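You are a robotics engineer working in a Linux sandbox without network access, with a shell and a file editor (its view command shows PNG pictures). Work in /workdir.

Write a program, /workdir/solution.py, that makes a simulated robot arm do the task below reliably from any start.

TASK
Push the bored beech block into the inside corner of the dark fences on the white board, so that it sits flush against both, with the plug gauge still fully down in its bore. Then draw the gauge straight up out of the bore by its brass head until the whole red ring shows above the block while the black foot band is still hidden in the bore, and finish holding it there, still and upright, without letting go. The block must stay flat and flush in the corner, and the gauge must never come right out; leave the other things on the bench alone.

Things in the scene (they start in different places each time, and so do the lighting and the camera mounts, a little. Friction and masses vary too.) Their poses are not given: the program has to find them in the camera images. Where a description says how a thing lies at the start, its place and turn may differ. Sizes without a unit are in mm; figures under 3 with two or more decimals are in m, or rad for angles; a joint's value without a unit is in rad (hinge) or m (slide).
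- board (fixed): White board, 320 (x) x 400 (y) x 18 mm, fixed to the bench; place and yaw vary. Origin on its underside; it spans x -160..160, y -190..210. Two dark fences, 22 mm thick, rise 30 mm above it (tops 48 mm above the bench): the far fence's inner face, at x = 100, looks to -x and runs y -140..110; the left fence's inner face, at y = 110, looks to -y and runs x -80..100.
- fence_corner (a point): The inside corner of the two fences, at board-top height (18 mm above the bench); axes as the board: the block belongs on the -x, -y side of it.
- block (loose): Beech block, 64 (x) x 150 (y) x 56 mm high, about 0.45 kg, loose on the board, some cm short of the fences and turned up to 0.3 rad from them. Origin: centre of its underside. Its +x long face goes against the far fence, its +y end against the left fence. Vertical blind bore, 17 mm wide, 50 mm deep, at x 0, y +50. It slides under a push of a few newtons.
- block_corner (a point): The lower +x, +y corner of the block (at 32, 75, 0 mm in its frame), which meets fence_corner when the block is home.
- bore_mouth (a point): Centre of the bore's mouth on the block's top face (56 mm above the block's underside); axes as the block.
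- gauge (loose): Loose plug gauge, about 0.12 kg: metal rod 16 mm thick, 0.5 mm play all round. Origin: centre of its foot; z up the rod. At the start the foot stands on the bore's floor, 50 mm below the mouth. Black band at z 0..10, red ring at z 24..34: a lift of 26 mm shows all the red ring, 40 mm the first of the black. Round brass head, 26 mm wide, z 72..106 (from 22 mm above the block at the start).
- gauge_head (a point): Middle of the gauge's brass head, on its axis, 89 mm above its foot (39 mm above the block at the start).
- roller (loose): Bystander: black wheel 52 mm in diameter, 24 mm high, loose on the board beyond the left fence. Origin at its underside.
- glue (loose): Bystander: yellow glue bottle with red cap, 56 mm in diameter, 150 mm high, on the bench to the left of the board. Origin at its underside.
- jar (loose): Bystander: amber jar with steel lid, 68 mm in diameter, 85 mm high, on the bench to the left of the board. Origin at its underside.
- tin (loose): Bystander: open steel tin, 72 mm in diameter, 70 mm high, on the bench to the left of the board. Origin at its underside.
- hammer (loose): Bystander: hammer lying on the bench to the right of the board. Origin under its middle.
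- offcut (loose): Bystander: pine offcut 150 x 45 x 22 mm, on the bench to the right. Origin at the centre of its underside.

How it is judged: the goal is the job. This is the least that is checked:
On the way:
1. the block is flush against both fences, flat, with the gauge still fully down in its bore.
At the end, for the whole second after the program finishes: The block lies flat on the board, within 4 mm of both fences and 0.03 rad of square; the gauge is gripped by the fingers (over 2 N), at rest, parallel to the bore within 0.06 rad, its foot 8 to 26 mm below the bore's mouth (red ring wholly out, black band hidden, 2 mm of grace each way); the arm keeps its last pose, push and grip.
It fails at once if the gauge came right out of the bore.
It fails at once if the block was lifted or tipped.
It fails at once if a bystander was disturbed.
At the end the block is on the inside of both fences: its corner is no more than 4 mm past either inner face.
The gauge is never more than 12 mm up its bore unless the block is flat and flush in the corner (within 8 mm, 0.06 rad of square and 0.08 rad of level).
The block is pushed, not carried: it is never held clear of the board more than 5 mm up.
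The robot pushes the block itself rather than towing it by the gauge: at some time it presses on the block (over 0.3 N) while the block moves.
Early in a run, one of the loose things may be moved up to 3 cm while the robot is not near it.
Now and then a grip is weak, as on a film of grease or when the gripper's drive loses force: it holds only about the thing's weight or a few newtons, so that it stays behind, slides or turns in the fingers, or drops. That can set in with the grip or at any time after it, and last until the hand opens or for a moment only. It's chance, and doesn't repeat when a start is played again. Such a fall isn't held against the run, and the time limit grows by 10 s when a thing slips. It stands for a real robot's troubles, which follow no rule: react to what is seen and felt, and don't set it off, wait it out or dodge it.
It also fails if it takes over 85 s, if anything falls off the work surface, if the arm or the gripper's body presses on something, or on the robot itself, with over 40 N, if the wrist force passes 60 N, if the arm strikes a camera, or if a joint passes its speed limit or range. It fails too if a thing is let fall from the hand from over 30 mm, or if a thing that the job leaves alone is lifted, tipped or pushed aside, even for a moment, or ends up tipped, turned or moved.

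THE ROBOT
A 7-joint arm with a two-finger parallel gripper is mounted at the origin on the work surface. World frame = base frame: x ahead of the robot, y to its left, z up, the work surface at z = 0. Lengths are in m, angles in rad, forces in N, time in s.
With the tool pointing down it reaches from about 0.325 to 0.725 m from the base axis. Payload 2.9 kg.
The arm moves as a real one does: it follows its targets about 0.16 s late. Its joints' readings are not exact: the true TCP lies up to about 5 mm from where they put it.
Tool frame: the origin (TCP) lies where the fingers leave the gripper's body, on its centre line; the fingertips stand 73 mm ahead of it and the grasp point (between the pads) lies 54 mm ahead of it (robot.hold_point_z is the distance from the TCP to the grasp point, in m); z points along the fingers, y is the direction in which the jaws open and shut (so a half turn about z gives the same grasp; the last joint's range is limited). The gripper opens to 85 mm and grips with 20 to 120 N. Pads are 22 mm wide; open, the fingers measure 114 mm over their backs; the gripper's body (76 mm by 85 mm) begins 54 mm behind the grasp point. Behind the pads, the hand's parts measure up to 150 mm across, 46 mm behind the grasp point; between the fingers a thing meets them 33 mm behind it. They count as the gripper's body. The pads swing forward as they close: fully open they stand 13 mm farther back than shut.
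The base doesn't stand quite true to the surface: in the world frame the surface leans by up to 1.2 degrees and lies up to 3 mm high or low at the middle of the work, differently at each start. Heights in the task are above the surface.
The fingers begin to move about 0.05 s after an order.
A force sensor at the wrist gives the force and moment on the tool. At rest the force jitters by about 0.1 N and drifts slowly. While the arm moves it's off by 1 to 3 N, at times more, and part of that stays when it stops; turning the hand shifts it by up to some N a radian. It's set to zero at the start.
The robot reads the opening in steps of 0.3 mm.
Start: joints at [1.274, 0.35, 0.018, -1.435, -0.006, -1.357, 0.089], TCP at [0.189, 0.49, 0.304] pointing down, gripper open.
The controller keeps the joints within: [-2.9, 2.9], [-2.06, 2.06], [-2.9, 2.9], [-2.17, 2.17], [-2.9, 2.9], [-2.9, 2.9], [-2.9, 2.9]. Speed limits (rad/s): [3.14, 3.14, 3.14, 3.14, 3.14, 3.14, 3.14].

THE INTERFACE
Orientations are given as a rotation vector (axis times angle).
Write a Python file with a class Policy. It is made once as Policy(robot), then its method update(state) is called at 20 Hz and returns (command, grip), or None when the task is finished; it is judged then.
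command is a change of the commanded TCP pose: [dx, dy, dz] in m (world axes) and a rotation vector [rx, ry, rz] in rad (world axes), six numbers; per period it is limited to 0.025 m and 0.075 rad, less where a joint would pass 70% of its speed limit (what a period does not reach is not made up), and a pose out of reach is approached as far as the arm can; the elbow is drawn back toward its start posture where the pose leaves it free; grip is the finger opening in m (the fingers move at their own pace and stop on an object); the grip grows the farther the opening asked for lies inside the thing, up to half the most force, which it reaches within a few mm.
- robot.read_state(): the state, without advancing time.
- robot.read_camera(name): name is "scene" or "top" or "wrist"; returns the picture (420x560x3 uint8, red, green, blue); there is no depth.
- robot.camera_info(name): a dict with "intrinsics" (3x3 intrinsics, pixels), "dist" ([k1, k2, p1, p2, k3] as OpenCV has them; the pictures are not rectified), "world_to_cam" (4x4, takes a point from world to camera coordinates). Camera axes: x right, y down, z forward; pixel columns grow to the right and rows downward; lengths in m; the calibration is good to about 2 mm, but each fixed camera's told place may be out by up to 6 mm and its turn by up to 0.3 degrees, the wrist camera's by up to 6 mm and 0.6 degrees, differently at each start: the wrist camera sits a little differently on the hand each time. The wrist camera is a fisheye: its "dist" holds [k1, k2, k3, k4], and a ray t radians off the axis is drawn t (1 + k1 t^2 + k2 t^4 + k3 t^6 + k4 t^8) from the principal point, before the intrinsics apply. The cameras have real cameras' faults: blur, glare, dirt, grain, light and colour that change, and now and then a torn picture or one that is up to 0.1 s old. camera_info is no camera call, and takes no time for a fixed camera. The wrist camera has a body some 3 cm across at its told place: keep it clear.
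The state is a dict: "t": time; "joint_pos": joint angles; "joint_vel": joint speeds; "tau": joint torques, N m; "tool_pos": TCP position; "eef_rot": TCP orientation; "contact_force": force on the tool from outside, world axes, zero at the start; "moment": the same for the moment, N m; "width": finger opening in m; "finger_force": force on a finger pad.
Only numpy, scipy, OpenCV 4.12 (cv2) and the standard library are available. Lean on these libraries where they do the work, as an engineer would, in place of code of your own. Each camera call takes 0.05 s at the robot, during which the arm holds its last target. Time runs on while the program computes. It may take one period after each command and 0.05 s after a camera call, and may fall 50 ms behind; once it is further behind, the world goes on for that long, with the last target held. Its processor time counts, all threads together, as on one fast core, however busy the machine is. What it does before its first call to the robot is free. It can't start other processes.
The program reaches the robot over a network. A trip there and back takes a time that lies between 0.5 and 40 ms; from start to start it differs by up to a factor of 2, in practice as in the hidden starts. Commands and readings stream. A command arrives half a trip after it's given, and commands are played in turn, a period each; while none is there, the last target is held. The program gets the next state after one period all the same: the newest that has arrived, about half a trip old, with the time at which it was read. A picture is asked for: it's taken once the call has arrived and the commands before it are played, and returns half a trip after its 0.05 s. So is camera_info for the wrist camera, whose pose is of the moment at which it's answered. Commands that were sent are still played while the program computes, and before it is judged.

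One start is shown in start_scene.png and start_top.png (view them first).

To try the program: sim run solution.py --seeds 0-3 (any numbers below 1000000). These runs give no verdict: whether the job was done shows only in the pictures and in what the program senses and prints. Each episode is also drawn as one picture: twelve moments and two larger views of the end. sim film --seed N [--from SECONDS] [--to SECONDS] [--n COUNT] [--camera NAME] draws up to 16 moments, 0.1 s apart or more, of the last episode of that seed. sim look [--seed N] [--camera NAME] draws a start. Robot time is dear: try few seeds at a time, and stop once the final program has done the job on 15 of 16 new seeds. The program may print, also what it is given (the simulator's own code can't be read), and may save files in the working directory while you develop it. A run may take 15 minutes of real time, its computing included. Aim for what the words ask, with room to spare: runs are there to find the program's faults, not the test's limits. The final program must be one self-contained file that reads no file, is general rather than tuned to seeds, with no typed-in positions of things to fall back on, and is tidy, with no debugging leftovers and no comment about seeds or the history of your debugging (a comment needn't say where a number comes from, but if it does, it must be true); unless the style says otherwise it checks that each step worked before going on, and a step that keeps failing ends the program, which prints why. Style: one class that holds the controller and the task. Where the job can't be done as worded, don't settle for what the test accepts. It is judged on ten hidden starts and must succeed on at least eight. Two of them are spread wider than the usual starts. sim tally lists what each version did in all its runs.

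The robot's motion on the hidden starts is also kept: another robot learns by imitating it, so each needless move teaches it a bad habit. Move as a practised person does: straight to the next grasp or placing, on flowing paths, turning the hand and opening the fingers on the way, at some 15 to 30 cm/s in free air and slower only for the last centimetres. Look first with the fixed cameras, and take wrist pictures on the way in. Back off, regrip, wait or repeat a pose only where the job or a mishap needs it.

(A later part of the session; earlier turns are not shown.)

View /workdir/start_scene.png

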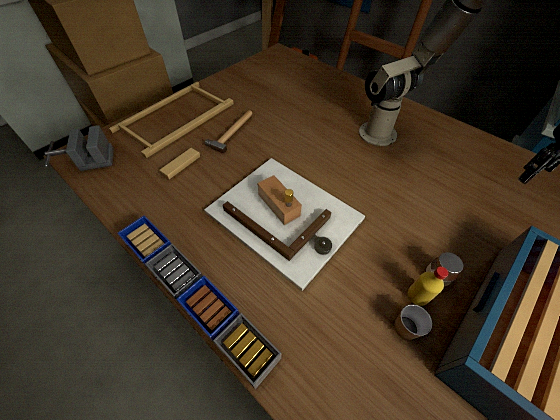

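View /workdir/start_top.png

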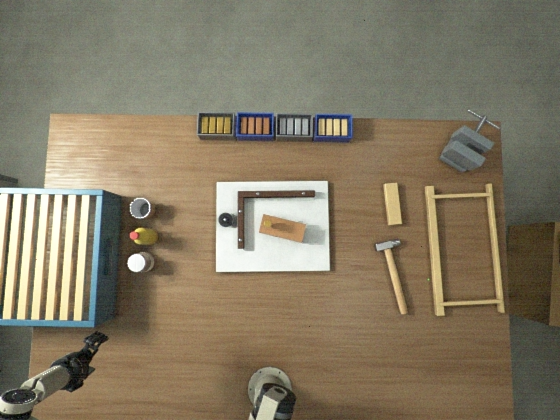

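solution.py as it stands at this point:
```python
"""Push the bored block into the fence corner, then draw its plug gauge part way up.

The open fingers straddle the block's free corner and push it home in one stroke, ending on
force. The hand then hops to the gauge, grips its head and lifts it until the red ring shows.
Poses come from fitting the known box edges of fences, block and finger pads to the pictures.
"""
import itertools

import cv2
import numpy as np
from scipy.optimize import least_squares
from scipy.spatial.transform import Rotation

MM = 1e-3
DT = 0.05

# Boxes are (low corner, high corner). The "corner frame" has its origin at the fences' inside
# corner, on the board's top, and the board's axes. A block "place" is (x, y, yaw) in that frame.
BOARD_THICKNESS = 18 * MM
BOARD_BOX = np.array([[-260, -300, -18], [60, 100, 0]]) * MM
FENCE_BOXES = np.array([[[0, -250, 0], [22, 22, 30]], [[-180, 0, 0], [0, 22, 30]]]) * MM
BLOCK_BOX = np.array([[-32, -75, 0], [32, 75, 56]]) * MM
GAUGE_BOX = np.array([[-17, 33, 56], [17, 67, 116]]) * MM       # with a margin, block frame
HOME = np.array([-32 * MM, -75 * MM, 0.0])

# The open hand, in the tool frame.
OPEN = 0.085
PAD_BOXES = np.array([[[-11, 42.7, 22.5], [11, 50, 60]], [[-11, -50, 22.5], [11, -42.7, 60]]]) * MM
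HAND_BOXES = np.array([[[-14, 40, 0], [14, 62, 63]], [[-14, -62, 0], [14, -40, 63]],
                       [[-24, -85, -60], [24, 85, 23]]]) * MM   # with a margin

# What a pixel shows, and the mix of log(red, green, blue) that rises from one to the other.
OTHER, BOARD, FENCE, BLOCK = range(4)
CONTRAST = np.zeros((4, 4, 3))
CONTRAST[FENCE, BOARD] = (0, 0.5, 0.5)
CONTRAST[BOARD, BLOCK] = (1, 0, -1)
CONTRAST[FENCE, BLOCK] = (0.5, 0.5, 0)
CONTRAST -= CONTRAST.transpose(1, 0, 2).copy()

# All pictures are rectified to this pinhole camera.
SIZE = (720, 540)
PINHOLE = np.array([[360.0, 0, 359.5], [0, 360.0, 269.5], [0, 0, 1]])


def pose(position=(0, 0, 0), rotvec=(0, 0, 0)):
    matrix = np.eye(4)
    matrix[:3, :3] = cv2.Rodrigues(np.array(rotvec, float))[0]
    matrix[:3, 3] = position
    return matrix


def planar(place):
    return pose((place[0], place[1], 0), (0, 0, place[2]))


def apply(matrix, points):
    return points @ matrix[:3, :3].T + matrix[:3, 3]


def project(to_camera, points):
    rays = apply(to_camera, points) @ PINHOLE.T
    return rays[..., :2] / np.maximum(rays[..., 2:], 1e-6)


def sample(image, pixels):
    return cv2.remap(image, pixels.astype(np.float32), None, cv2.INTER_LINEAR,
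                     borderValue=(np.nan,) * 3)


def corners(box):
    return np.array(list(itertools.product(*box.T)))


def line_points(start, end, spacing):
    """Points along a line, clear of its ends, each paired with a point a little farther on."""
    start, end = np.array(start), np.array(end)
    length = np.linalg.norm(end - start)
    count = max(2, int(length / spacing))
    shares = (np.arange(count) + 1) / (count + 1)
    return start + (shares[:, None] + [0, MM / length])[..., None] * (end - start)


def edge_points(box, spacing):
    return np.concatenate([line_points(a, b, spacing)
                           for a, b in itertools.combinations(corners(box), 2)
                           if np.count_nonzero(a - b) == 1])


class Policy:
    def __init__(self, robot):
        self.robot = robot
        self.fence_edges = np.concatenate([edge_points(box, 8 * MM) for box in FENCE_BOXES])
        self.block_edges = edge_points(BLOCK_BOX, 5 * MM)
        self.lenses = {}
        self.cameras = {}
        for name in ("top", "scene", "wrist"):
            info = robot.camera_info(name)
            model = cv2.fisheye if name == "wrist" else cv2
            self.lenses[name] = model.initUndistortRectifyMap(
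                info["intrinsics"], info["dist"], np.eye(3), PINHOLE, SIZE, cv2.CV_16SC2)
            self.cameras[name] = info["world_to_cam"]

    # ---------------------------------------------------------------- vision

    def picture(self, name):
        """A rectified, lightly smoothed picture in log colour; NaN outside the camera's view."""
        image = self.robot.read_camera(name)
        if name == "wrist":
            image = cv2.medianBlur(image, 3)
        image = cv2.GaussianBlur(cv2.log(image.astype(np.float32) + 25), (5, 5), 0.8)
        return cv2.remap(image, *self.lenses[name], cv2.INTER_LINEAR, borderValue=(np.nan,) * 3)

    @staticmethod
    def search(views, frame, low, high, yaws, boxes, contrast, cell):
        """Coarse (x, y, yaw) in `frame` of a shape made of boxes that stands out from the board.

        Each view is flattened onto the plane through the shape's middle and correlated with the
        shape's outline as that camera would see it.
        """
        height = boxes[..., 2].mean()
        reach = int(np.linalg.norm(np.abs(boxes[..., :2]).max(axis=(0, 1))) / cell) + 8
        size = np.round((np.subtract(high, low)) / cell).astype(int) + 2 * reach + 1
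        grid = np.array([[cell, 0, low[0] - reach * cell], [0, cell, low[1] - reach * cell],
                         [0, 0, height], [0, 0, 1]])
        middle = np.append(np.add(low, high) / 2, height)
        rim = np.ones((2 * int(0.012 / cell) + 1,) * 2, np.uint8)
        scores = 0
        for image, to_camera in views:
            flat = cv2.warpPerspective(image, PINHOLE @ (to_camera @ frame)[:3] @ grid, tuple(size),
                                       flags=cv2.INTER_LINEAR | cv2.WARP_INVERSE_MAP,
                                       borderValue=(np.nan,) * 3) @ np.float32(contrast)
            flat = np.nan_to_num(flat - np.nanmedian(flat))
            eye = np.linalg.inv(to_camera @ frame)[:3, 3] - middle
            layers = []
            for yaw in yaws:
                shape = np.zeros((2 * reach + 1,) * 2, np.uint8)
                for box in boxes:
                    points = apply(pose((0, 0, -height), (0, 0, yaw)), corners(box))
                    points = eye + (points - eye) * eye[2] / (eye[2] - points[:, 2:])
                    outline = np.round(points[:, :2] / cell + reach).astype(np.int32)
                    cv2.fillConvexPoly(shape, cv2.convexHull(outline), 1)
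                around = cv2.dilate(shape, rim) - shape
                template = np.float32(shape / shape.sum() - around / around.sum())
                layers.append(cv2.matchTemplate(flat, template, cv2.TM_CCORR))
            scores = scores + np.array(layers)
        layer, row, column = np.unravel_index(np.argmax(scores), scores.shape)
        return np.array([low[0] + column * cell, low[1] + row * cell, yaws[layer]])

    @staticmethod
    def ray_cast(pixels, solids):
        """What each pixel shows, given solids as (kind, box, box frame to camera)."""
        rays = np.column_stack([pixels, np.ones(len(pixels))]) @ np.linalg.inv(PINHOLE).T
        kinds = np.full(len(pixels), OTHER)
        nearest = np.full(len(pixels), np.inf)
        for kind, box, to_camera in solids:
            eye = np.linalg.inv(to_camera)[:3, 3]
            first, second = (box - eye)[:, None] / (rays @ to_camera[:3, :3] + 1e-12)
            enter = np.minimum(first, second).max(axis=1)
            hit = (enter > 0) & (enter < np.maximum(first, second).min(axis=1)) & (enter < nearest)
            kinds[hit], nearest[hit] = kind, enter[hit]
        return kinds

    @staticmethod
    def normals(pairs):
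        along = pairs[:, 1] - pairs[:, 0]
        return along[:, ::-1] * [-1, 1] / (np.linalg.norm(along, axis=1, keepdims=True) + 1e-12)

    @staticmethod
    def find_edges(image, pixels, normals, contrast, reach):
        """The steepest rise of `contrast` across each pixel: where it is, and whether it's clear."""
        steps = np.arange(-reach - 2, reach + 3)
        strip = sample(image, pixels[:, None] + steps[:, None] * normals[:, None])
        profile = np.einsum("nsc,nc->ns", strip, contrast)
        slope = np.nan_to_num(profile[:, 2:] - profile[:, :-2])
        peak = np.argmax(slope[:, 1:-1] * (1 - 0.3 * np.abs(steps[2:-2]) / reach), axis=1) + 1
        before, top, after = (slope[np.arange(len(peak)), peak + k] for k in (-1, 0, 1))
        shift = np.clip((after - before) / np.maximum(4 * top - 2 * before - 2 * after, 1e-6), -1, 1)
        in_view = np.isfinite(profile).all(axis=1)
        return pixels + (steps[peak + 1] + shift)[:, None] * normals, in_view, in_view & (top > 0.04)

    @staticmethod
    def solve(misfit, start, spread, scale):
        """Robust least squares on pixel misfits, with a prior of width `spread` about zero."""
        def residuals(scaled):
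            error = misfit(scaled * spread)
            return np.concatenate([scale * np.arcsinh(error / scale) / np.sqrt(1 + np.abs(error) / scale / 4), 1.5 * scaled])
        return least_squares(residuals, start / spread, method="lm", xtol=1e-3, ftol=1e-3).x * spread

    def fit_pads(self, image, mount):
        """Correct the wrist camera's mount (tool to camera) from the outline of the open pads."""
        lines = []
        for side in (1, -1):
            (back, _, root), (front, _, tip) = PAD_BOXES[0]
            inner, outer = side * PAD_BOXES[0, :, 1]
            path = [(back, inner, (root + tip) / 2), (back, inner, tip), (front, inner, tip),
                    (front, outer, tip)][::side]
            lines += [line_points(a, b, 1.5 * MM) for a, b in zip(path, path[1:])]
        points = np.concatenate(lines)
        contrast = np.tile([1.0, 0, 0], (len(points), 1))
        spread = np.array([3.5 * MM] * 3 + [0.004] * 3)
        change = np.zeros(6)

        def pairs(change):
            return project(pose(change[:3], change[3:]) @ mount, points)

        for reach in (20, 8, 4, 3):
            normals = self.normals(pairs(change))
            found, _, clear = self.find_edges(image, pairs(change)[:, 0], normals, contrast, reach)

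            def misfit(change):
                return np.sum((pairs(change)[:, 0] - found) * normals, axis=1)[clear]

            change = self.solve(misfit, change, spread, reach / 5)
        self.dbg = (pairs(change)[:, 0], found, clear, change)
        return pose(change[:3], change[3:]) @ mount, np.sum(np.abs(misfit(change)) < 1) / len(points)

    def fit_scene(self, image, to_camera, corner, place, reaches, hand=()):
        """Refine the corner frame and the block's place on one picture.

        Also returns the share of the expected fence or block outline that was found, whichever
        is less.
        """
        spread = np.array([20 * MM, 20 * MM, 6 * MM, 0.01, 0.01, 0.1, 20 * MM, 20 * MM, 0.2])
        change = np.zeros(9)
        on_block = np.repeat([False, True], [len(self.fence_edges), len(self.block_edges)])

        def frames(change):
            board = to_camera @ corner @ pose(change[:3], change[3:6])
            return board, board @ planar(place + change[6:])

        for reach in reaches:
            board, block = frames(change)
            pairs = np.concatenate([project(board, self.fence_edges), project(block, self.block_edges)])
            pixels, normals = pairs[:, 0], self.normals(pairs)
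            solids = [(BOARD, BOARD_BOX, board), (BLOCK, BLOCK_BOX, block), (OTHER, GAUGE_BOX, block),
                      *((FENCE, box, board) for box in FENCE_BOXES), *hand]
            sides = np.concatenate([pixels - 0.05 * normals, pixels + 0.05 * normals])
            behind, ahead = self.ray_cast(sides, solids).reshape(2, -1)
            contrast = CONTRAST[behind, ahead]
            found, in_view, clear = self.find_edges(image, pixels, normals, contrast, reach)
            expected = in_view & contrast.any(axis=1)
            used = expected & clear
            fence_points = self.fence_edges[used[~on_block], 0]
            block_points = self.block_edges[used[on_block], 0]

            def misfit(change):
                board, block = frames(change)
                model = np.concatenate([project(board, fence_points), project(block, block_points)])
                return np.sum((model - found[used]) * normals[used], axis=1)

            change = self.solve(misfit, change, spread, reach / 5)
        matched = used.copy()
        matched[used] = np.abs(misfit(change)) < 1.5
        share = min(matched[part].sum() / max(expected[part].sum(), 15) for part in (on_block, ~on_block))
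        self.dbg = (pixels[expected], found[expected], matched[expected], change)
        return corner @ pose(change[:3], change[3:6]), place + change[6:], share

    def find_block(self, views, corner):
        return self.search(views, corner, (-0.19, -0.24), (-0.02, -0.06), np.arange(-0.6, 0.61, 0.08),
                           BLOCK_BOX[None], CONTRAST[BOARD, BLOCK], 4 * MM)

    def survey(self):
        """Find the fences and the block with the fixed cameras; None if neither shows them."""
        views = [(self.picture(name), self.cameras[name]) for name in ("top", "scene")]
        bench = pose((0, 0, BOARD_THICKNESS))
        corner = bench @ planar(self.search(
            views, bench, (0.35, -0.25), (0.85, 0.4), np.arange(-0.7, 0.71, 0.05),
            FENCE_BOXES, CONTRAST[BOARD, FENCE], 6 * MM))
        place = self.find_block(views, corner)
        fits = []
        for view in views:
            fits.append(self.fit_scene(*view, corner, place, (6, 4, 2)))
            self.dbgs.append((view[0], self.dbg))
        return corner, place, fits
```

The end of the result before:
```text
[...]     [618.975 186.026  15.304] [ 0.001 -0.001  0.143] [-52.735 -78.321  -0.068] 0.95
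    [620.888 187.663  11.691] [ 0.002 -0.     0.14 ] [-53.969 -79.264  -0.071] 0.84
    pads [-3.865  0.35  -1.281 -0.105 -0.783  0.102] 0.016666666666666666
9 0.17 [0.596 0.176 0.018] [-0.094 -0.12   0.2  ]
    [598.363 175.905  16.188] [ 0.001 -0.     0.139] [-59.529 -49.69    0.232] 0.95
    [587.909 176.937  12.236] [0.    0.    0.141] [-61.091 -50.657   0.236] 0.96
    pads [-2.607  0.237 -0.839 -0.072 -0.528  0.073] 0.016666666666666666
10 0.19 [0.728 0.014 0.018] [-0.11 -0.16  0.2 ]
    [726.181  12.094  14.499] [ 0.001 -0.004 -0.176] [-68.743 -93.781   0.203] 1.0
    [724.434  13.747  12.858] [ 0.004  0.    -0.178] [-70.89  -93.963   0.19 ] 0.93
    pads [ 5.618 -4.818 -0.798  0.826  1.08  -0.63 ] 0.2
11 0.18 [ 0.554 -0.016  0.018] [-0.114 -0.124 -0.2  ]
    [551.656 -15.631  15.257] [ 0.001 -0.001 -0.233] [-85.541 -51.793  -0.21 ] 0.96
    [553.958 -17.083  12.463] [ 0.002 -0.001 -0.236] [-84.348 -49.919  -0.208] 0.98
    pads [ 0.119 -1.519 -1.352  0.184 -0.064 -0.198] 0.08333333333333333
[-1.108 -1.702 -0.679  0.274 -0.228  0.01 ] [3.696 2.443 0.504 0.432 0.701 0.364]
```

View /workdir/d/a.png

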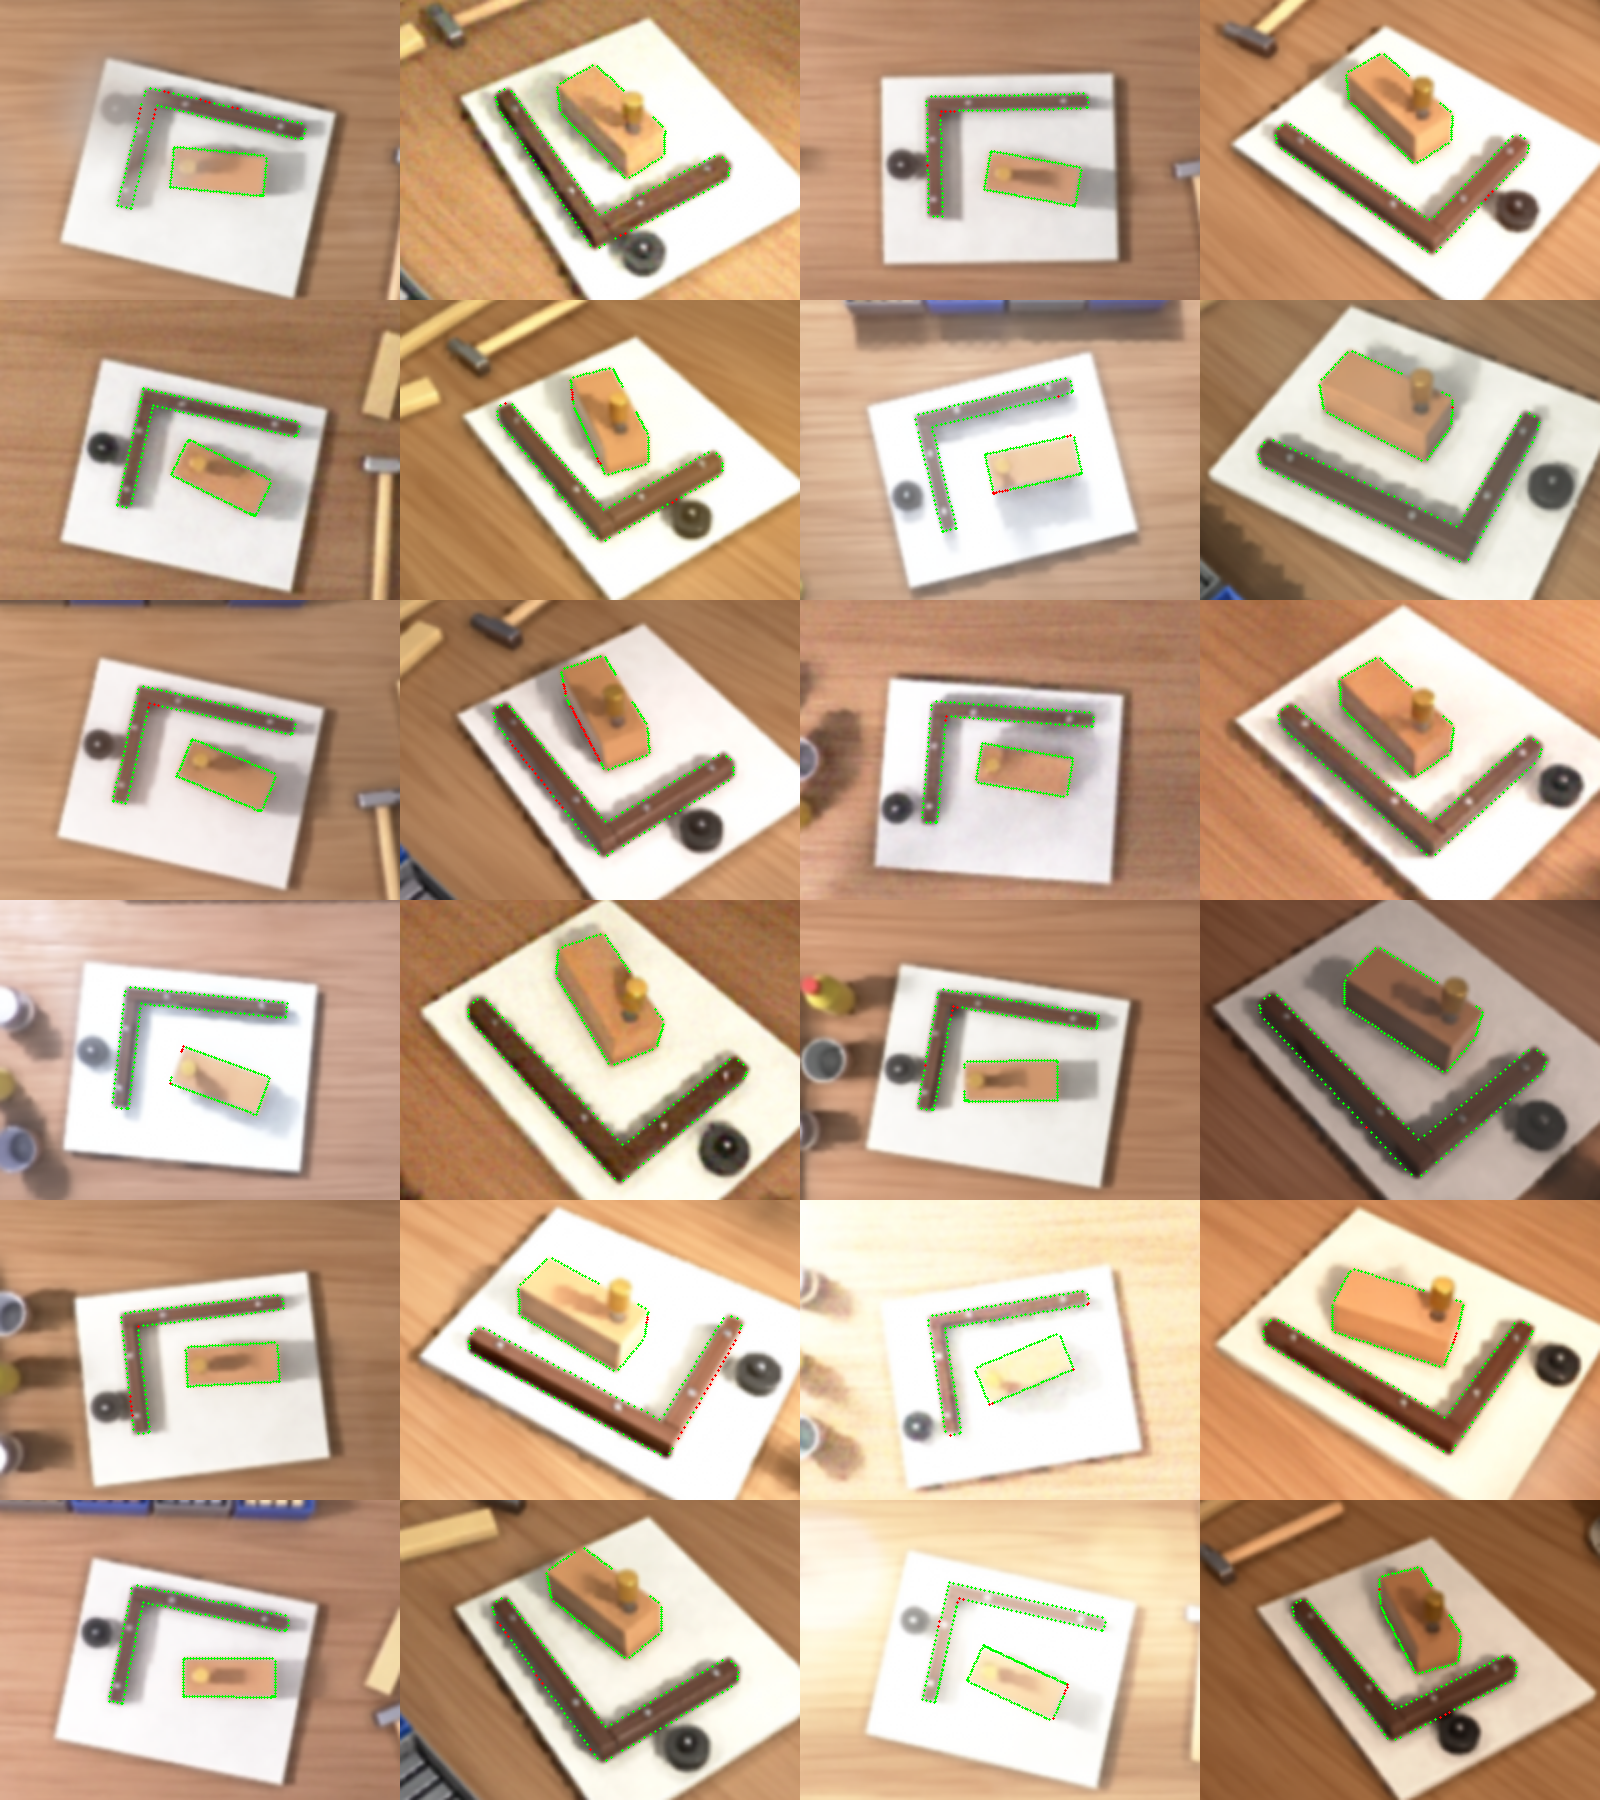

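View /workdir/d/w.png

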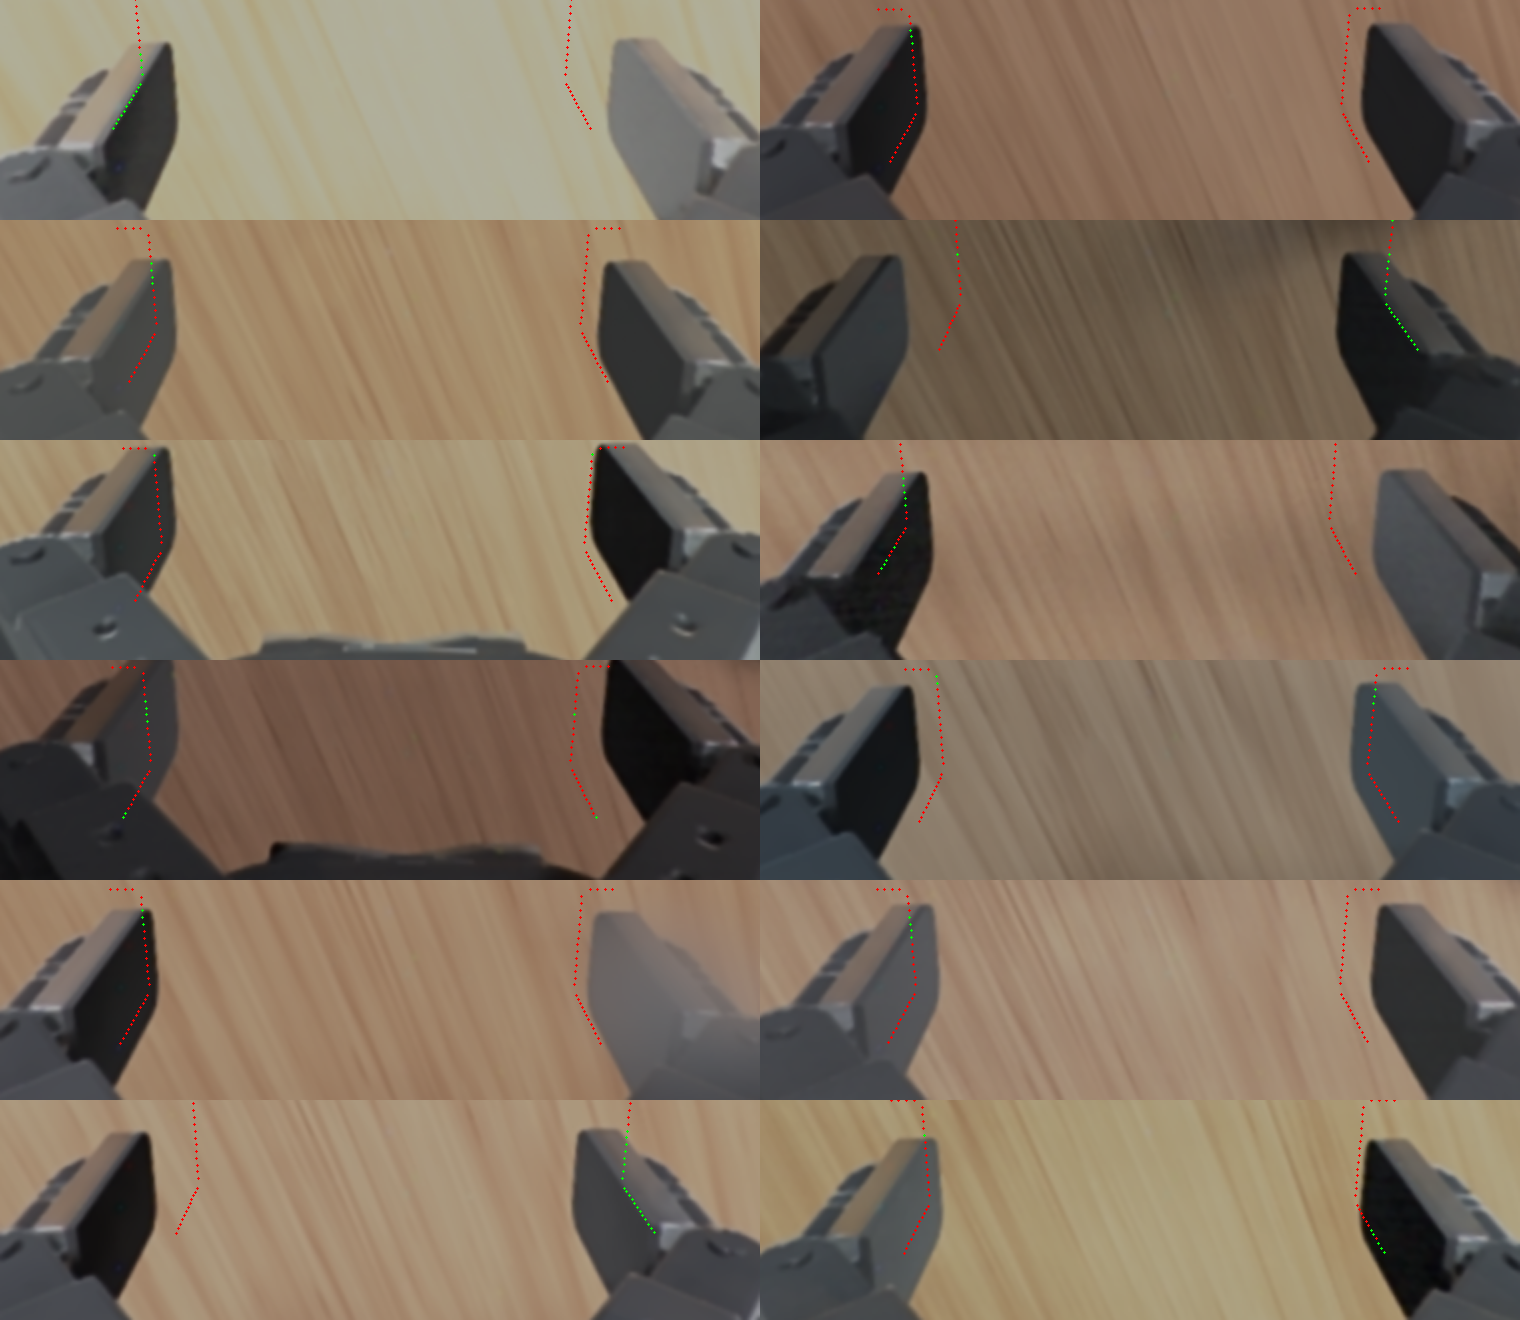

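```bash
cd /workdir; python3 - <<'E'
s=open('solution.py').read()
s=s.replace("(front, outer, tip)][::side]","(front, outer, tip)][::-side]")
a=s.index("        def residuals(scaled):");b=s.index("    def fit_pads")
s=s[:a]+'''        def residuals(scaled):
            return np.concatenate([misfit(scaled * spread), 0.7 * scaled])
        return least_squares(residuals, start / spread, loss="cauchy", f_scale=scale,
                             x_scale="jac", ftol=1e-3, max_nfev=8).x * spread

'''+s[b:]
open('solution.py','w').write(s)
E
OMP_NUM_THREADS=1 python3 t1.py
```

View /workdir/d/w.png

```text
0 0.18 [0.674 0.002 0.018] [-0.094 -0.124  0.12 ]
    [681.284   2.775  15.848] [-0.004 -0.002 -0.243] [-55.637 -50.533   0.137] 0.89
    [666.393  -3.8    12.495] [ 0.003  0.009 -0.241] [-57.893 -50.755   0.125] 0.98
    pads [ 1.963  4.183 -2.227 -0.208 -0.996 -6.079] 0.8333333333333334
1 0.18 [0.614 0.044 0.018] [-0.114 -0.144 -0.2  ]
    [619.449  45.283   2.514] [ 0.003 -0.052  0.042] [-86.787 -79.142  -0.192] 0.94
    [610.781  44.514   0.369] [ 0.    -0.003  0.042] [-87.424 -78.112  -0.187] 0.98
    pads [ 0.506  0.959 -3.911 -0.283 -0.849 -2.412] 0.8333333333333334
2 0.17 [ 0.614 -0.058  0.018] [-0.098 -0.128 -0.28 ]
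    [620.565 -61.101  -8.088] [ 0.    -0.016 -0.206] [-67.357 -64.45   -0.247] 1.0
    [604.561 -58.625   0.938] [ 0.015  0.    -0.201] [-66.846 -61.509  -0.251] 0.72
    pads [ 1.046  4.86   0.612 -0.084  1.258  4.851] 0.8333333333333334
3 0.17 [0.668 0.134 0.018] [-0.106 -0.152 -0.04 ]
    [671.63  144.093   3.757] [ 0.073 -0.049  0.229] [-76.148 -77.625  -0.047] 0.9
    [673.333 127.85    3.731] [-0.002  0.022  0.227] [-78.623 -78.833  -0.049] 1.0
    pads [-3.988  3.189 -1.86  -0.263 -1.386 -3.558] 0.8333333333333334
4 0.17 [ 0.698 -0.01   0.018] [-0.098 -0.148 -0.2  ]
    [704.834  -3.626   0.615] [-0.002 -0.034 -0.213] [-64.118 -81.389  -0.175] 0.97
    [696.225  -9.788  15.915] [ 0.     0.018 -0.21 ] [-66.885 -81.709  -0.187] 0.68
    pads [ 0.299 -1.651  2.599  0.282 -0.462 -5.808] 0.8333333333333334
5 0.17 [0.632 0.128 0.018] [-0.086 -0.14  -0.12 ]
    [629.205 128.204  16.862] [ 0.056 -0.039 -0.064] [-48.686 -64.879  -0.096] 0.98
    [628.354 126.419  13.447] [ 0.007  0.007 -0.059] [-50.902 -67.293  -0.1  ] 1.0
    pads [ 1.749  2.007 -5.601 -0.267 -0.592 -4.437] 0.8333333333333334
6 0.19 [0.668 0.2   0.018] [-0.118 -0.148 -0.28 ]
    [674.091 210.077  -3.295] [ 0.039  0.008 -0.11 ] [-90.045 -80.648  -0.263] 0.98
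    [669.27  202.671  12.94 ] [ 0.01   0.009 -0.102] [-89.236 -80.574  -0.254] 1.0
    pads [ 1.642 -3.936 -0.317  0.506  0.727  2.863] 0.8333333333333334
7 0.17 [0.662 0.194 0.018] [-0.11 -0.12  0.12]
    [667.192 199.853  11.449] [ 0.017 -0.033 -0.138] [-78.898 -51.388   0.183] 0.97
    [654.812 202.581  17.167] [ 0.018  0.001 -0.142] [-79.651 -53.464   0.184] 0.99
    pads [-1.545  1.282 -2.621 -0.25  -0.469 -2.779] 0.8333333333333334
8 0.19 [0.62  0.188 0.018] [-0.086 -0.156 -0.04 ]
    [619.758 187.743   3.783] [-0.001 -0.003  0.144] [-53.521 -79.934  -0.068] 0.96
    [609.362 181.388  -9.831] [-0.031  0.044  0.156] [-54.088 -79.886  -0.068] 0.98
    pads [-1.699  2.534 -2.146 -0.242  0.5    7.62 ] 0.85
9 0.19 [0.596 0.176 0.018] [-0.094 -0.12   0.2  ]
    [600.676 180.108 -14.839] [-0.     0.005  0.137] [-61.779 -52.883   0.23 ] 0.97
    [584.873 175.47    6.188] [-0.01   0.017  0.142] [-60.845 -51.255   0.235] 1.0
    pads [ 2.707  1.254 -2.839 -0.031  0.254  0.053] 0.8333333333333334
10 0.19 [0.728 0.014 0.018] [-0.11 -0.16  0.2 ]
    [728.656  12.543  -2.678] [ 0.002 -0.012 -0.177] [-69.718 -95.998   0.196] 0.99
    [721.218   9.294   3.726] [ 0.001  0.001 -0.178] [-71.946 -95.184   0.196] 0.93
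    pads [-3.541  3.267  2.24  -0.017 -1.119 -4.436] 0.85
11 0.19 [ 0.554 -0.016  0.018] [-0.114 -0.124 -0.2  ]
    [553.066 -15.056 -30.142] [ 0.024 -0.036 -0.23 ] [-88.342 -55.459  -0.2  ] 0.93
    [549.76  -20.735   4.903] [-0.004 -0.001 -0.232] [-85.553 -50.829  -0.206] 0.98
    pads [ 1.792  4.73   1.662 -0.035  2.01   3.056] 0.85
[ 0.078  1.89  -1.201 -0.074 -0.094 -0.922] [2.145 2.488 2.455 0.235 1.001 4.332]
```

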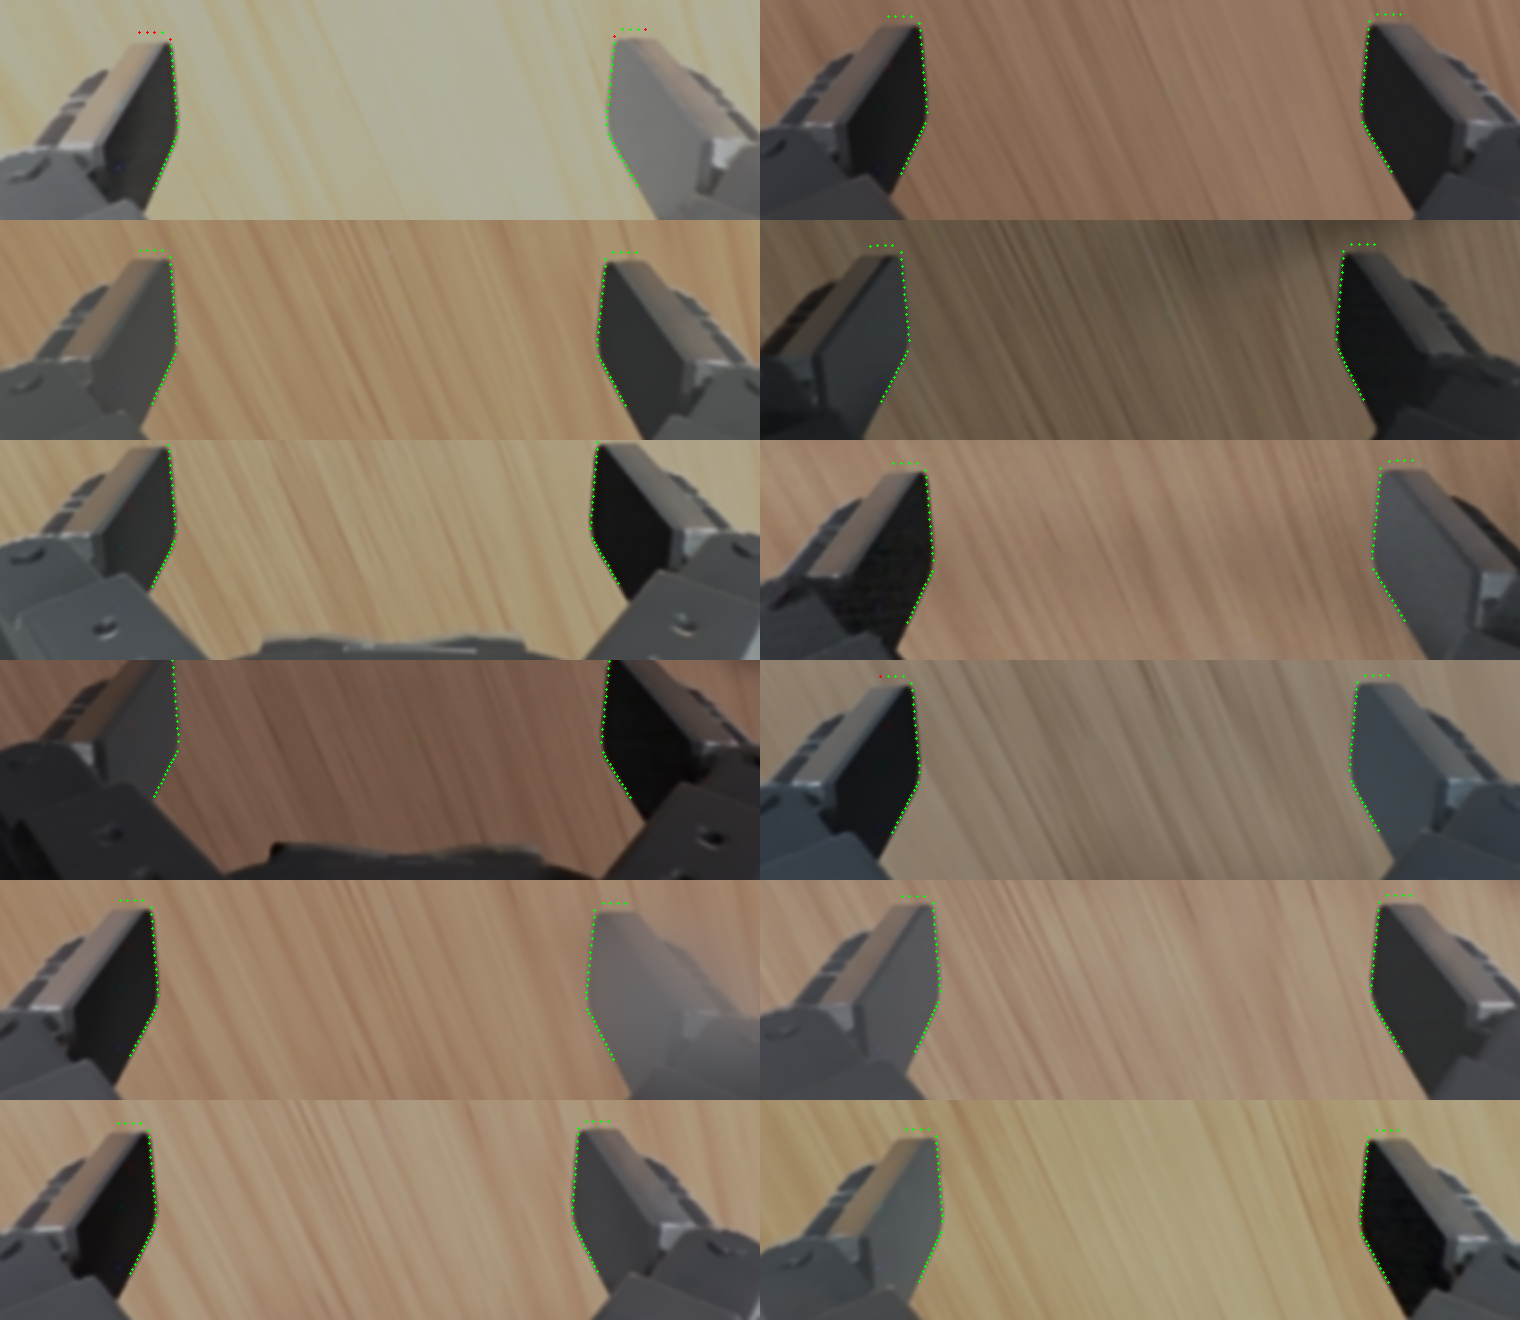

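```bash
cd /workdir; python3 - <<'E'
s=open('solution.py').read()
a=s.index("        def residuals(scaled):");b=s.index("    def fit_pads")
s=s[:a]+'''        def residuals(scaled):
            error = misfit(scaled * spread) / scale
            return np.concatenate([scale * np.sign(error) * np.sqrt(np.log1p(error ** 2)), 1.5 * scaled])

        # The unknowns are kept away from zero, where the solver's relative steps would vanish.
        fit = least_squares(lambda x: residuals(x - 10), start / spread + 10, method="lm", ftol=1e-3)
        return (fit.x - 10) * spread

'''+s[b:]
s=s.replace("PAD_BOXES = np.array([[[-11, 42.7, 22.5], [11, 50, 60]], [[-11, -50, 22.5], [11, -42.7, 60]]]) * MM",
"PAD_BOX = np.array([[-10.2, 42.7, 22.5], [10.2, 50, 60]]) * MM  # the +y pad, as pictures show it")
s=s.replace("PAD_BOXES[0, :, 1]","PAD_BOX[:, 1]").replace("PAD_BOXES[0]","PAD_BOX")
s=s.replace("""20 * MM, 20 * MM, 0.2])
        change = np.zeros(9)""","""20 * MM, 20 * MM, 0.2, 1, 1])
        change = np.zeros(11)   # corner frame (6), block place (3), blur of the two outlines (2)""")
s=s.replace("change[6:]","change[6:9]")
s=s.replace("""
            def misfit(change):
                board, block = frames(change)""","""            outward = np.where(behind > ahead, 1, -1)[used]

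            def misfit(change):
                board, block = frames(change)""")
s=s.replace("""                return np.sum((model - found[used]) * normals[used], axis=1)
""","""                blur = outward * change[9 + on_block[used]]
                return np.sum((model - found[used]) * normals[used], axis=1) + blur
""")
open('solution.py','w').write(s)
E
OMP_NUM_THREADS=1 python3 t1.py
```

```text
0 0.18 [0.674 0.002 0.018] [-0.094 -0.124  0.12 ]
    [681.288   2.666  17.468] [-0.    -0.    -0.243] [-55.943 -50.139   0.136] 0.91
    [668.807  -1.326  18.461] [ 0.001  0.    -0.24 ] [-57.265 -49.701   0.126] 0.98
    pads [ 2.062  4.916 -2.028 -1.054 -0.558 -2.35 ] 0.9137931034482759
1 0.17 [0.614 0.044 0.018] [-0.114 -0.144 -0.2  ]
    [617.123  44.38   16.842] [-0.001 -0.001  0.043] [-87.043 -76.154  -0.199] 0.95
    [618.096  50.966  15.961] [ 0.003 -0.002  0.042] [-84.589 -75.096  -0.191] 0.98
    pads [ 0.486  1.78  -3.675 -0.658 -0.378 -1.291] 0.9482758620689655
2 0.19 [ 0.614 -0.058  0.018] [-0.098 -0.128 -0.28 ]
    [617.629 -59.666  16.646] [ 0.001  0.001 -0.204] [-65.525 -61.178  -0.252] 1.0
    [612.449 -50.843  15.639] [ 0.002 -0.003 -0.199] [-65.565 -57.05   -0.255] 0.76
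    pads [ 0.956  5.606  0.779 -1.048  0.94   1.918] 0.9827586206896551
3 0.19 [0.668 0.134 0.018] [-0.106 -0.152 -0.04 ]
    [669.617 140.672  16.261] [0.    0.001 0.224] [-75.511 -76.92   -0.044] 0.97
    [678.945 131.342  15.889] [0.002 0.001 0.228] [-77.806 -76.759  -0.052] 1.0
    pads [-3.902  3.936 -1.637 -0.862 -1.428 -1.745] 0.9482758620689655
4 0.19 [ 0.698 -0.01   0.018] [-0.098 -0.148 -0.2  ]
    [701.715  -3.594  16.569] [ 0.001 -0.001 -0.212] [-63.475 -78.52   -0.178] 0.97
    [697.736  -8.211  19.897] [-0.002  0.003 -0.207] [-67.097 -81.033  -0.188] 0.69
    pads [ 0.476 -0.86   2.762  0.187 -0.694 -2.685] 0.9137931034482759
5 0.16 [0.632 0.128 0.018] [-0.086 -0.14  -0.12 ]
    [628.257 126.98   17.711] [ 0.     0.    -0.064] [-49.555 -66.33   -0.089] 0.98
    [630.618 127.802  18.028] [ 0.002  0.001 -0.057] [-50.338 -66.067  -0.101] 1.0
    pads [ 1.815  2.751 -5.329 -0.828 -0.383 -2.219] 0.9137931034482759
6 0.17 [0.668 0.2   0.018] [-0.118 -0.148 -0.28 ]
    [671.359 205.88   16.144] [ 0.     0.001 -0.115] [-86.495 -78.03   -0.258] 0.98
    [671.457 203.526  17.876] [ 0.003  0.001 -0.1  ] [-88.583 -79.313  -0.255] 1.0
    pads [ 1.584 -3.097 -0.118  0.487  0.71   1.508] 0.9655172413793104
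7 0.17 [0.662 0.194 0.018] [-0.11 -0.12  0.12]
    [665.163 198.669  16.968] [-0.     0.    -0.134] [-79.117 -51.329   0.177] 0.96
    [655.721 202.92   18.745] [ 0.004  0.001 -0.138] [-78.848 -52.328   0.185] 0.99
    pads [-1.455  2.034 -2.372 -0.538 -0.681 -1.547] 0.896551724137931
8 0.18 [0.62  0.188 0.018] [-0.086 -0.156 -0.04 ]
    [618.893 185.708  16.877] [-0.001 -0.     0.143] [-52.719 -78.116  -0.067] 0.96
    [624.312 187.29   15.809] [-0.    -0.     0.143] [-53.775 -76.515  -0.074] 0.98
    pads [-1.926  3.36  -1.95  -0.79   0.638  2.927] 1.0
9 0.18 [0.596 0.176 0.018] [-0.094 -0.12   0.2  ]
    [598.438 175.715  16.762] [0.    0.001 0.138] [-59.156 -49.287   0.23 ] 0.95
    [590.391 178.123  16.073] [0.001 0.001 0.14 ] [-60.673 -50.024   0.233] 0.96
    pads [ 2.652  2.02  -2.598 -0.542  0.515 -0.317] 0.9827586206896551
10 0.2 [0.728 0.014 0.018] [-0.11 -0.16  0.2 ]
    [725.873  12.051  16.372] [ 0.001  0.001 -0.176] [-68.915 -93.183   0.196] 1.0
    [725.746  15.537  16.666] [ 0.002 -0.    -0.177] [-69.907 -92.057   0.194] 0.93
    pads [-3.39   3.963  2.44  -0.617 -1.378 -2.035] 0.9310344827586207
11 0.18 [ 0.554 -0.016  0.018] [-0.114 -0.124 -0.2  ]
    [549.739 -15.364  16.413] [-0.002 -0.002 -0.23 ] [-83.505 -49.292  -0.2  ] 0.96
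    [556.34  -14.691  16.358] [ 0.    -0.003 -0.235] [-83.741 -49.276  -0.205] 0.98
    pads [ 1.861  5.496  1.812 -1.006  0.975  1.209] 0.9655172413793104
[ 0.102  2.659 -0.993 -0.606 -0.143 -0.552] [2.128 2.462 2.425 0.46  0.829 1.856]
```

```bash
cd /workdir; python3 - <<'E'
s=open('solution.py').read()
s=s[:s.index("    def survey(self):")]
s=s.replace('''# What a pixel shows''','''# Pushing: one pad's leading edge bears on the long face, the other's on the end face.
PUSH_YAW = 0.42                 # of the hand against the block
PUSH_LEAN = 0.1                 # fingertips ahead, so that they touch below the fence tops
PUSH_HEIGHT = 21 * MM           # of the fingertips above the board
STANDOFF = 14 * MM
HOVER_HEIGHT = 115 * MM         # of the fingertips above the pushing height
SEAT_FORCE = 10.0

# The gauge, in the block frame.
BORE_MOUTH = np.array([0, 50, 56]) * MM
HEAD_MIDDLE = BORE_MOUTH + [0, 0, 39 * MM]
HEAD_WIDTH = 26 * MM
LIFT = 33 * MM                  # midway between "all the red shows" and "black begins to show"

# What a pixel shows''')
s=s.replace('''            self.cameras[name] = info["world_to_cam"]
''','''            self.cameras[name] = info["world_to_cam"]
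        self.state = robot.read_state()
        self.target = self.tool()               # commanded TCP pose
        self.mount = self.cameras.pop("wrist") @ self.target
        self.speed = 0.0
        self.grip = OPEN
        self.corner = None                      # corner frame in the world
        self.place = None                       # of the block
        self.steps = self.task()

    def update(self, state):
        self.state = state
        before = self.target
        try:
            next(self.steps)
        except StopIteration:
            return None
        except RuntimeError as reason:
            print(f"Stopped at {state['t']:.1f} s: {reason}")
            return None
        shift = self.target[:3, 3] - before[:3, 3]
        return np.concatenate([shift, turn_between(before, self.target)]), self.grip

    def tool(self):
        return pose(self.state["tool_pos"], self.state["eef_rot"])

    def force(self):
        """Force on the tool, along the board's axes."""
        return self.corner[:3, :3].T @ self.state["contact_force"]
''')
s=s.replace('''def apply(''','''def shifted(matrix, offset):
    return pose(offset) @ matrix


def turn_between(start, end):
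    return Rotation.from_matrix(end[:3, :3] @ start[:3, :3].T).as_rotvec()


def apply(''')
s+='''    def survey(self):
        """Find the fences and the block with the fixed cameras."""
        for _ in range(3):
            views = [(self.picture(name), to_camera) for name, to_camera in self.cameras.items()]
            bench = pose((0, 0, BOARD_THICKNESS))
            corner = bench @ planar(self.search(
                views, bench, (0.35, -0.25), (0.85, 0.4), np.arange(-0.7, 0.71, 0.05),
                FENCE_BOXES, CONTRAST[BOARD, FENCE], 6 * MM))
            place = self.find_block(views, corner)
            fits = [self.fit_scene(*view, corner, place, (6, 4, 2)) for view in views]
            frames = [frame for frame, _, share in fits if share > 0.6]
            if frames:
                self.corner = pose(np.mean(frames, axis=0)[:3, 3],
                                   np.mean([turn_between(np.eye(4), f) for f in frames], axis=0))
                self.place = max(fits, key=lambda fit: fit[2])[1]
                return
        raise RuntimeError("the fixed cameras don't show the fences and the block")

    def calibrate_wrist(self):
        for _ in range(4):
            mount, share = self.fit_pads(self.picture("wrist"), self.mount)
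            if share > 0.6:
                self.mount = mount
                return
        raise RuntimeError("the wrist camera doesn't show the finger pads")

    def wrist_view(self):
        image = self.picture("wrist")
        self.state = self.robot.read_state()
        return image, self.mount @ np.linalg.inv(self.tool())

    def look(self, search=False):
        """Update the corner frame and the block's place from a wrist picture, if it's clear."""
        view = self.wrist_view()
        hand = [(OTHER, box, self.mount) for box in HAND_BOXES]
        place = self.find_block([view], self.corner) if search else self.place
        corner, place, share = self.fit_scene(*view, self.corner, place, (20, 8, 3), hand)
        if share > 0.5:
            self.corner, self.place = corner, place
        return share > 0.5

    # ---------------------------------------------------------------- motion

    def move(self, goal, speed, end_speed=0.0, leave=(0, 0, 0), arrive=(0, 0, 0), turned_by=1.0):
        """Glide to a pose on a Bezier curve whose end tangents are `leave` and `arrive`."""
        start = self.target
        a, d = start[:3, 3], goal[:3, 3]
        s = np.linspace(0, 1, 60)[:, None]
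        curve = ((1 - s) ** 3 * a + 3 * s * (1 - s) ** 2 * (a + leave)
                 + 3 * s ** 2 * (1 - s) * (d - arrive) + s ** 3 * d)
        arc = np.append(0, np.cumsum(np.linalg.norm(np.diff(curve, axis=0), axis=1)))
        turn = turn_between(start, goal)
        length, done = max(arc[-1], 1e-6), 0.0
        speed = min(speed, length / max(np.linalg.norm(turn), 1e-6) * 0.8 * turned_by)
        acceleration = max(2.5 * speed, 0.1)
        while done < length:
            braking = np.sqrt(end_speed ** 2 + 1.6 * acceleration * (length - done))
            self.speed = min(max(speed, self.speed - acceleration * DT), braking,
                             self.speed + acceleration * DT)
            done = min(length, done + self.speed * DT)
            share = min(1.0, done / length / turned_by)
            self.target = pose(rotvec=turn * share * share * (3 - 2 * share)) @ start
            self.target[:3, 3] = [np.interp(done, arc, axis) for axis in curve.T]
            yield
        self.speed = end_speed

    def settle(self, seconds):
        self.speed = 0.0
        for _ in range(round(seconds / DT)):
            yield

    # ---------------------------------------------------------------- task

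    def push_pose(self, place, back=0.0, up=0.0):
        """The hand against the free corner of a block at `place`, or drawn back and up from it."""
        depth = OPEN * np.sin(PUSH_YAW) * np.cos(PUSH_YAW)
        aside = OPEN * (np.cos(PUSH_YAW) ** 2 - 0.5)
        hand = (planar(place) @ pose(BLOCK_BOX[0], (0, 0, PUSH_YAW))
                @ pose((depth - back, aside, PUSH_HEIGHT + up), (0, -PUSH_LEAN, 0))
                @ pose(rotvec=(np.pi, 0, 0)) @ pose((-11 * MM, 0, -PAD_BOX[1, 2])))
        return self.corner @ hand

    def grasp_pose(self):
        return (self.corner @ planar(self.place) @ pose(HEAD_MIDDLE, (0, 0, PUSH_YAW))
                @ pose(rotvec=(np.pi, 0, 0)) @ pose((0, 0, -self.robot.hold_point_z)))

    def task(self):
        self.survey()
        self.calibrate_wrist()
        up = self.corner[:3, 2]
        self.mark('transit')
        yield from self.move(self.push_pose(self.place, STANDOFF, HOVER_HEIGHT - 0.02), 0.3, 0.1, arrive=-0.1 * up, turned_by=0.85)
        self.look(search=True)
        yield from self.move(self.push_pose(self.place, STANDOFF, 0.05), 0.12, 0.08, leave=-0.01 * up, arrive=-0.01 * up)
        self.look()
        forward = self.corner[:3, :3] @ [np.cos(PUSH_YAW + self.place[2]), np.sin(PUSH_YAW + self.place[2]), 0]
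        self.mark('down')
        yield from self.move(self.push_pose(self.place, 0.003), 0.1, 0.04, leave=-0.05 * up, arrive=0.005 * forward)
        tare = self.force()
        self.mark('push')
        near = HOME - [4 * MM, 4 * MM, 0]
        yield from self.move(self.push_pose(near), 0.07, 0.008, leave=0.02 * forward, turned_by=0.85)
        self.mark('seat')
        for i in range(50):
            press = (tare - self.force())[:2]
            v = np.clip((SEAT_FORCE - press) * 0.001, -0.01, 0.008)
            self.target = shifted(self.target, self.corner[:3, :2] @ v * DT)
            yield
        self.place = HOME
        self.look()
        self.mark('hop')
        yield from self.move(self.push_pose(HOME, 0.008, 0.04), 0.2, 0.2, leave=-0.01 * forward, arrive=0.02 * up)
        yield from self.move(shifted(self.grasp_pose(), 0.015 * up), 0.2, 0.04, leave=0.1 * up, arrive=-0.04 * up)
        self.look()
        yield from self.move(self.grasp_pose(), 0.05)
        yield from self.settle(0.4)
        self.look()
        yield from self.move(self.grasp_pose(), 0.02)
        yield from self.settle(0.3)
        self.look()
        self.mark('close')
        self.grip = 0.018
        yield from self.settle(1.2)
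        self.wrist_view()
        self.mark('lift')
        yield from self.move(shifted(self.target, LIFT * self.corner[:3, 2]), 0.04)
        yield from self.settle(0.5)
        self.wrist_view()
'''
open('solution.py','w').write(s)
E
cat > devtail.py <<'E'

import pickle as _pk, time as _tm, os as _os
np.set_printoptions(precision=2,suppress=True,linewidth=200)
_P=Policy
class _Rb:
    def __init__(s,r,log): s.r=r;s.log=log;s.hold_point_z=r.hold_point_z
    def camera_info(s,n):
        i=s.r.camera_info(n);s.log['info'][n]=i;return i
    def read_state(s): return s.r.read_state()
    def read_camera(s,n):
        im=s.r.read_camera(n);s.log['pics'].append((n,im,s.r.read_state()));return im
class Policy(_P):
    def __init__(s,robot):
        s.log=dict(info={},pics=[],ticks=[],fits=[],marks=[])
        super().__init__(_Rb(robot,s.log))
    def mark(s,n): s.log['marks'].append((n,s.state['t']))
    def fit_scene(s,image,cam,corner,place,*a,**k):
        t=_tm.process_time();r=super().fit_scene(image,cam,corner,place,*a,**k);t=_tm.process_time()-t
        s.log['fits'].append(dict(pic=len(s.log['pics'])-1,cam=cam,corner=corner,place=place,res=r,mount=s.mount))
        print('fit t=%.2f'%s.state['t'],r[0][:3,3]*1e3,turn_between(np.eye(4),r[0])*1e3,'blk',(r[1]-HOME)*1e3,'share %.2f cpu %.0f'%(r[2],t*1e3))
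        return r
    def update(s,st):
        out=super().update(st)
        s.log['ticks'].append((st,s.target.copy(),s.grip,None if s.corner is None else s.corner.copy(),s.phase() ))
        if out is None:
            s.log['mount']=s.mount
            n=len([f for f in _os.listdir('d') if f.startswith('r_')])
            _pk.dump(s.log,open('d/r_%d.pkl'%n,'wb'));print('log',n)
        return out
    def phase(s):
        g=s.steps;names=[]
        while g is not None and getattr(g,'gi_frame',None) is not None:
            names.append(g.gi_code.co_name);g=g.gi_yieldfrom
        return '/'.join(names[1:])
E
cat > run.sh <<'E'
cat solution.py devtail.py > dev.py; sim run dev.py --seeds $1
E
cat > tk.py <<'E'
import pickle,sys,numpy as np
from solution import *
np.set_printoptions(precision=1,suppress=True,linewidth=200,floatmode='fixed')
L=pickle.load(open(f'd/r_{sys.argv[1]}.pkl','rb'));a,b=float(sys.argv[2]),float(sys.argv[3]);k=int(sys.argv[4]) if len(sys.argv)>4 else 1
print(L['marks'])
C=L['ticks'][-1][3];I=np.linalg.inv(C)
for st,T,g,c,ph in L['ticks'][::k]:
    if a<=st['t']<=b:
        print('%.2f'%st['t'],'cmd',apply(I,T[:3,3])*1e3,'err',I[:3,:3]@(T[:3,3]-st['tool_pos'])*1e3,'rot',turn_between(pose(rotvec=st['eef_rot']),T)*1e3,'F',I[:3,:3]@st['contact_force'],'w %.1f ff %.1f'%(st['width']*1e3,st['finger_force']),ph)
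E
sh run.sh 1; python3 tk.py 0 0 100; ls pics
```

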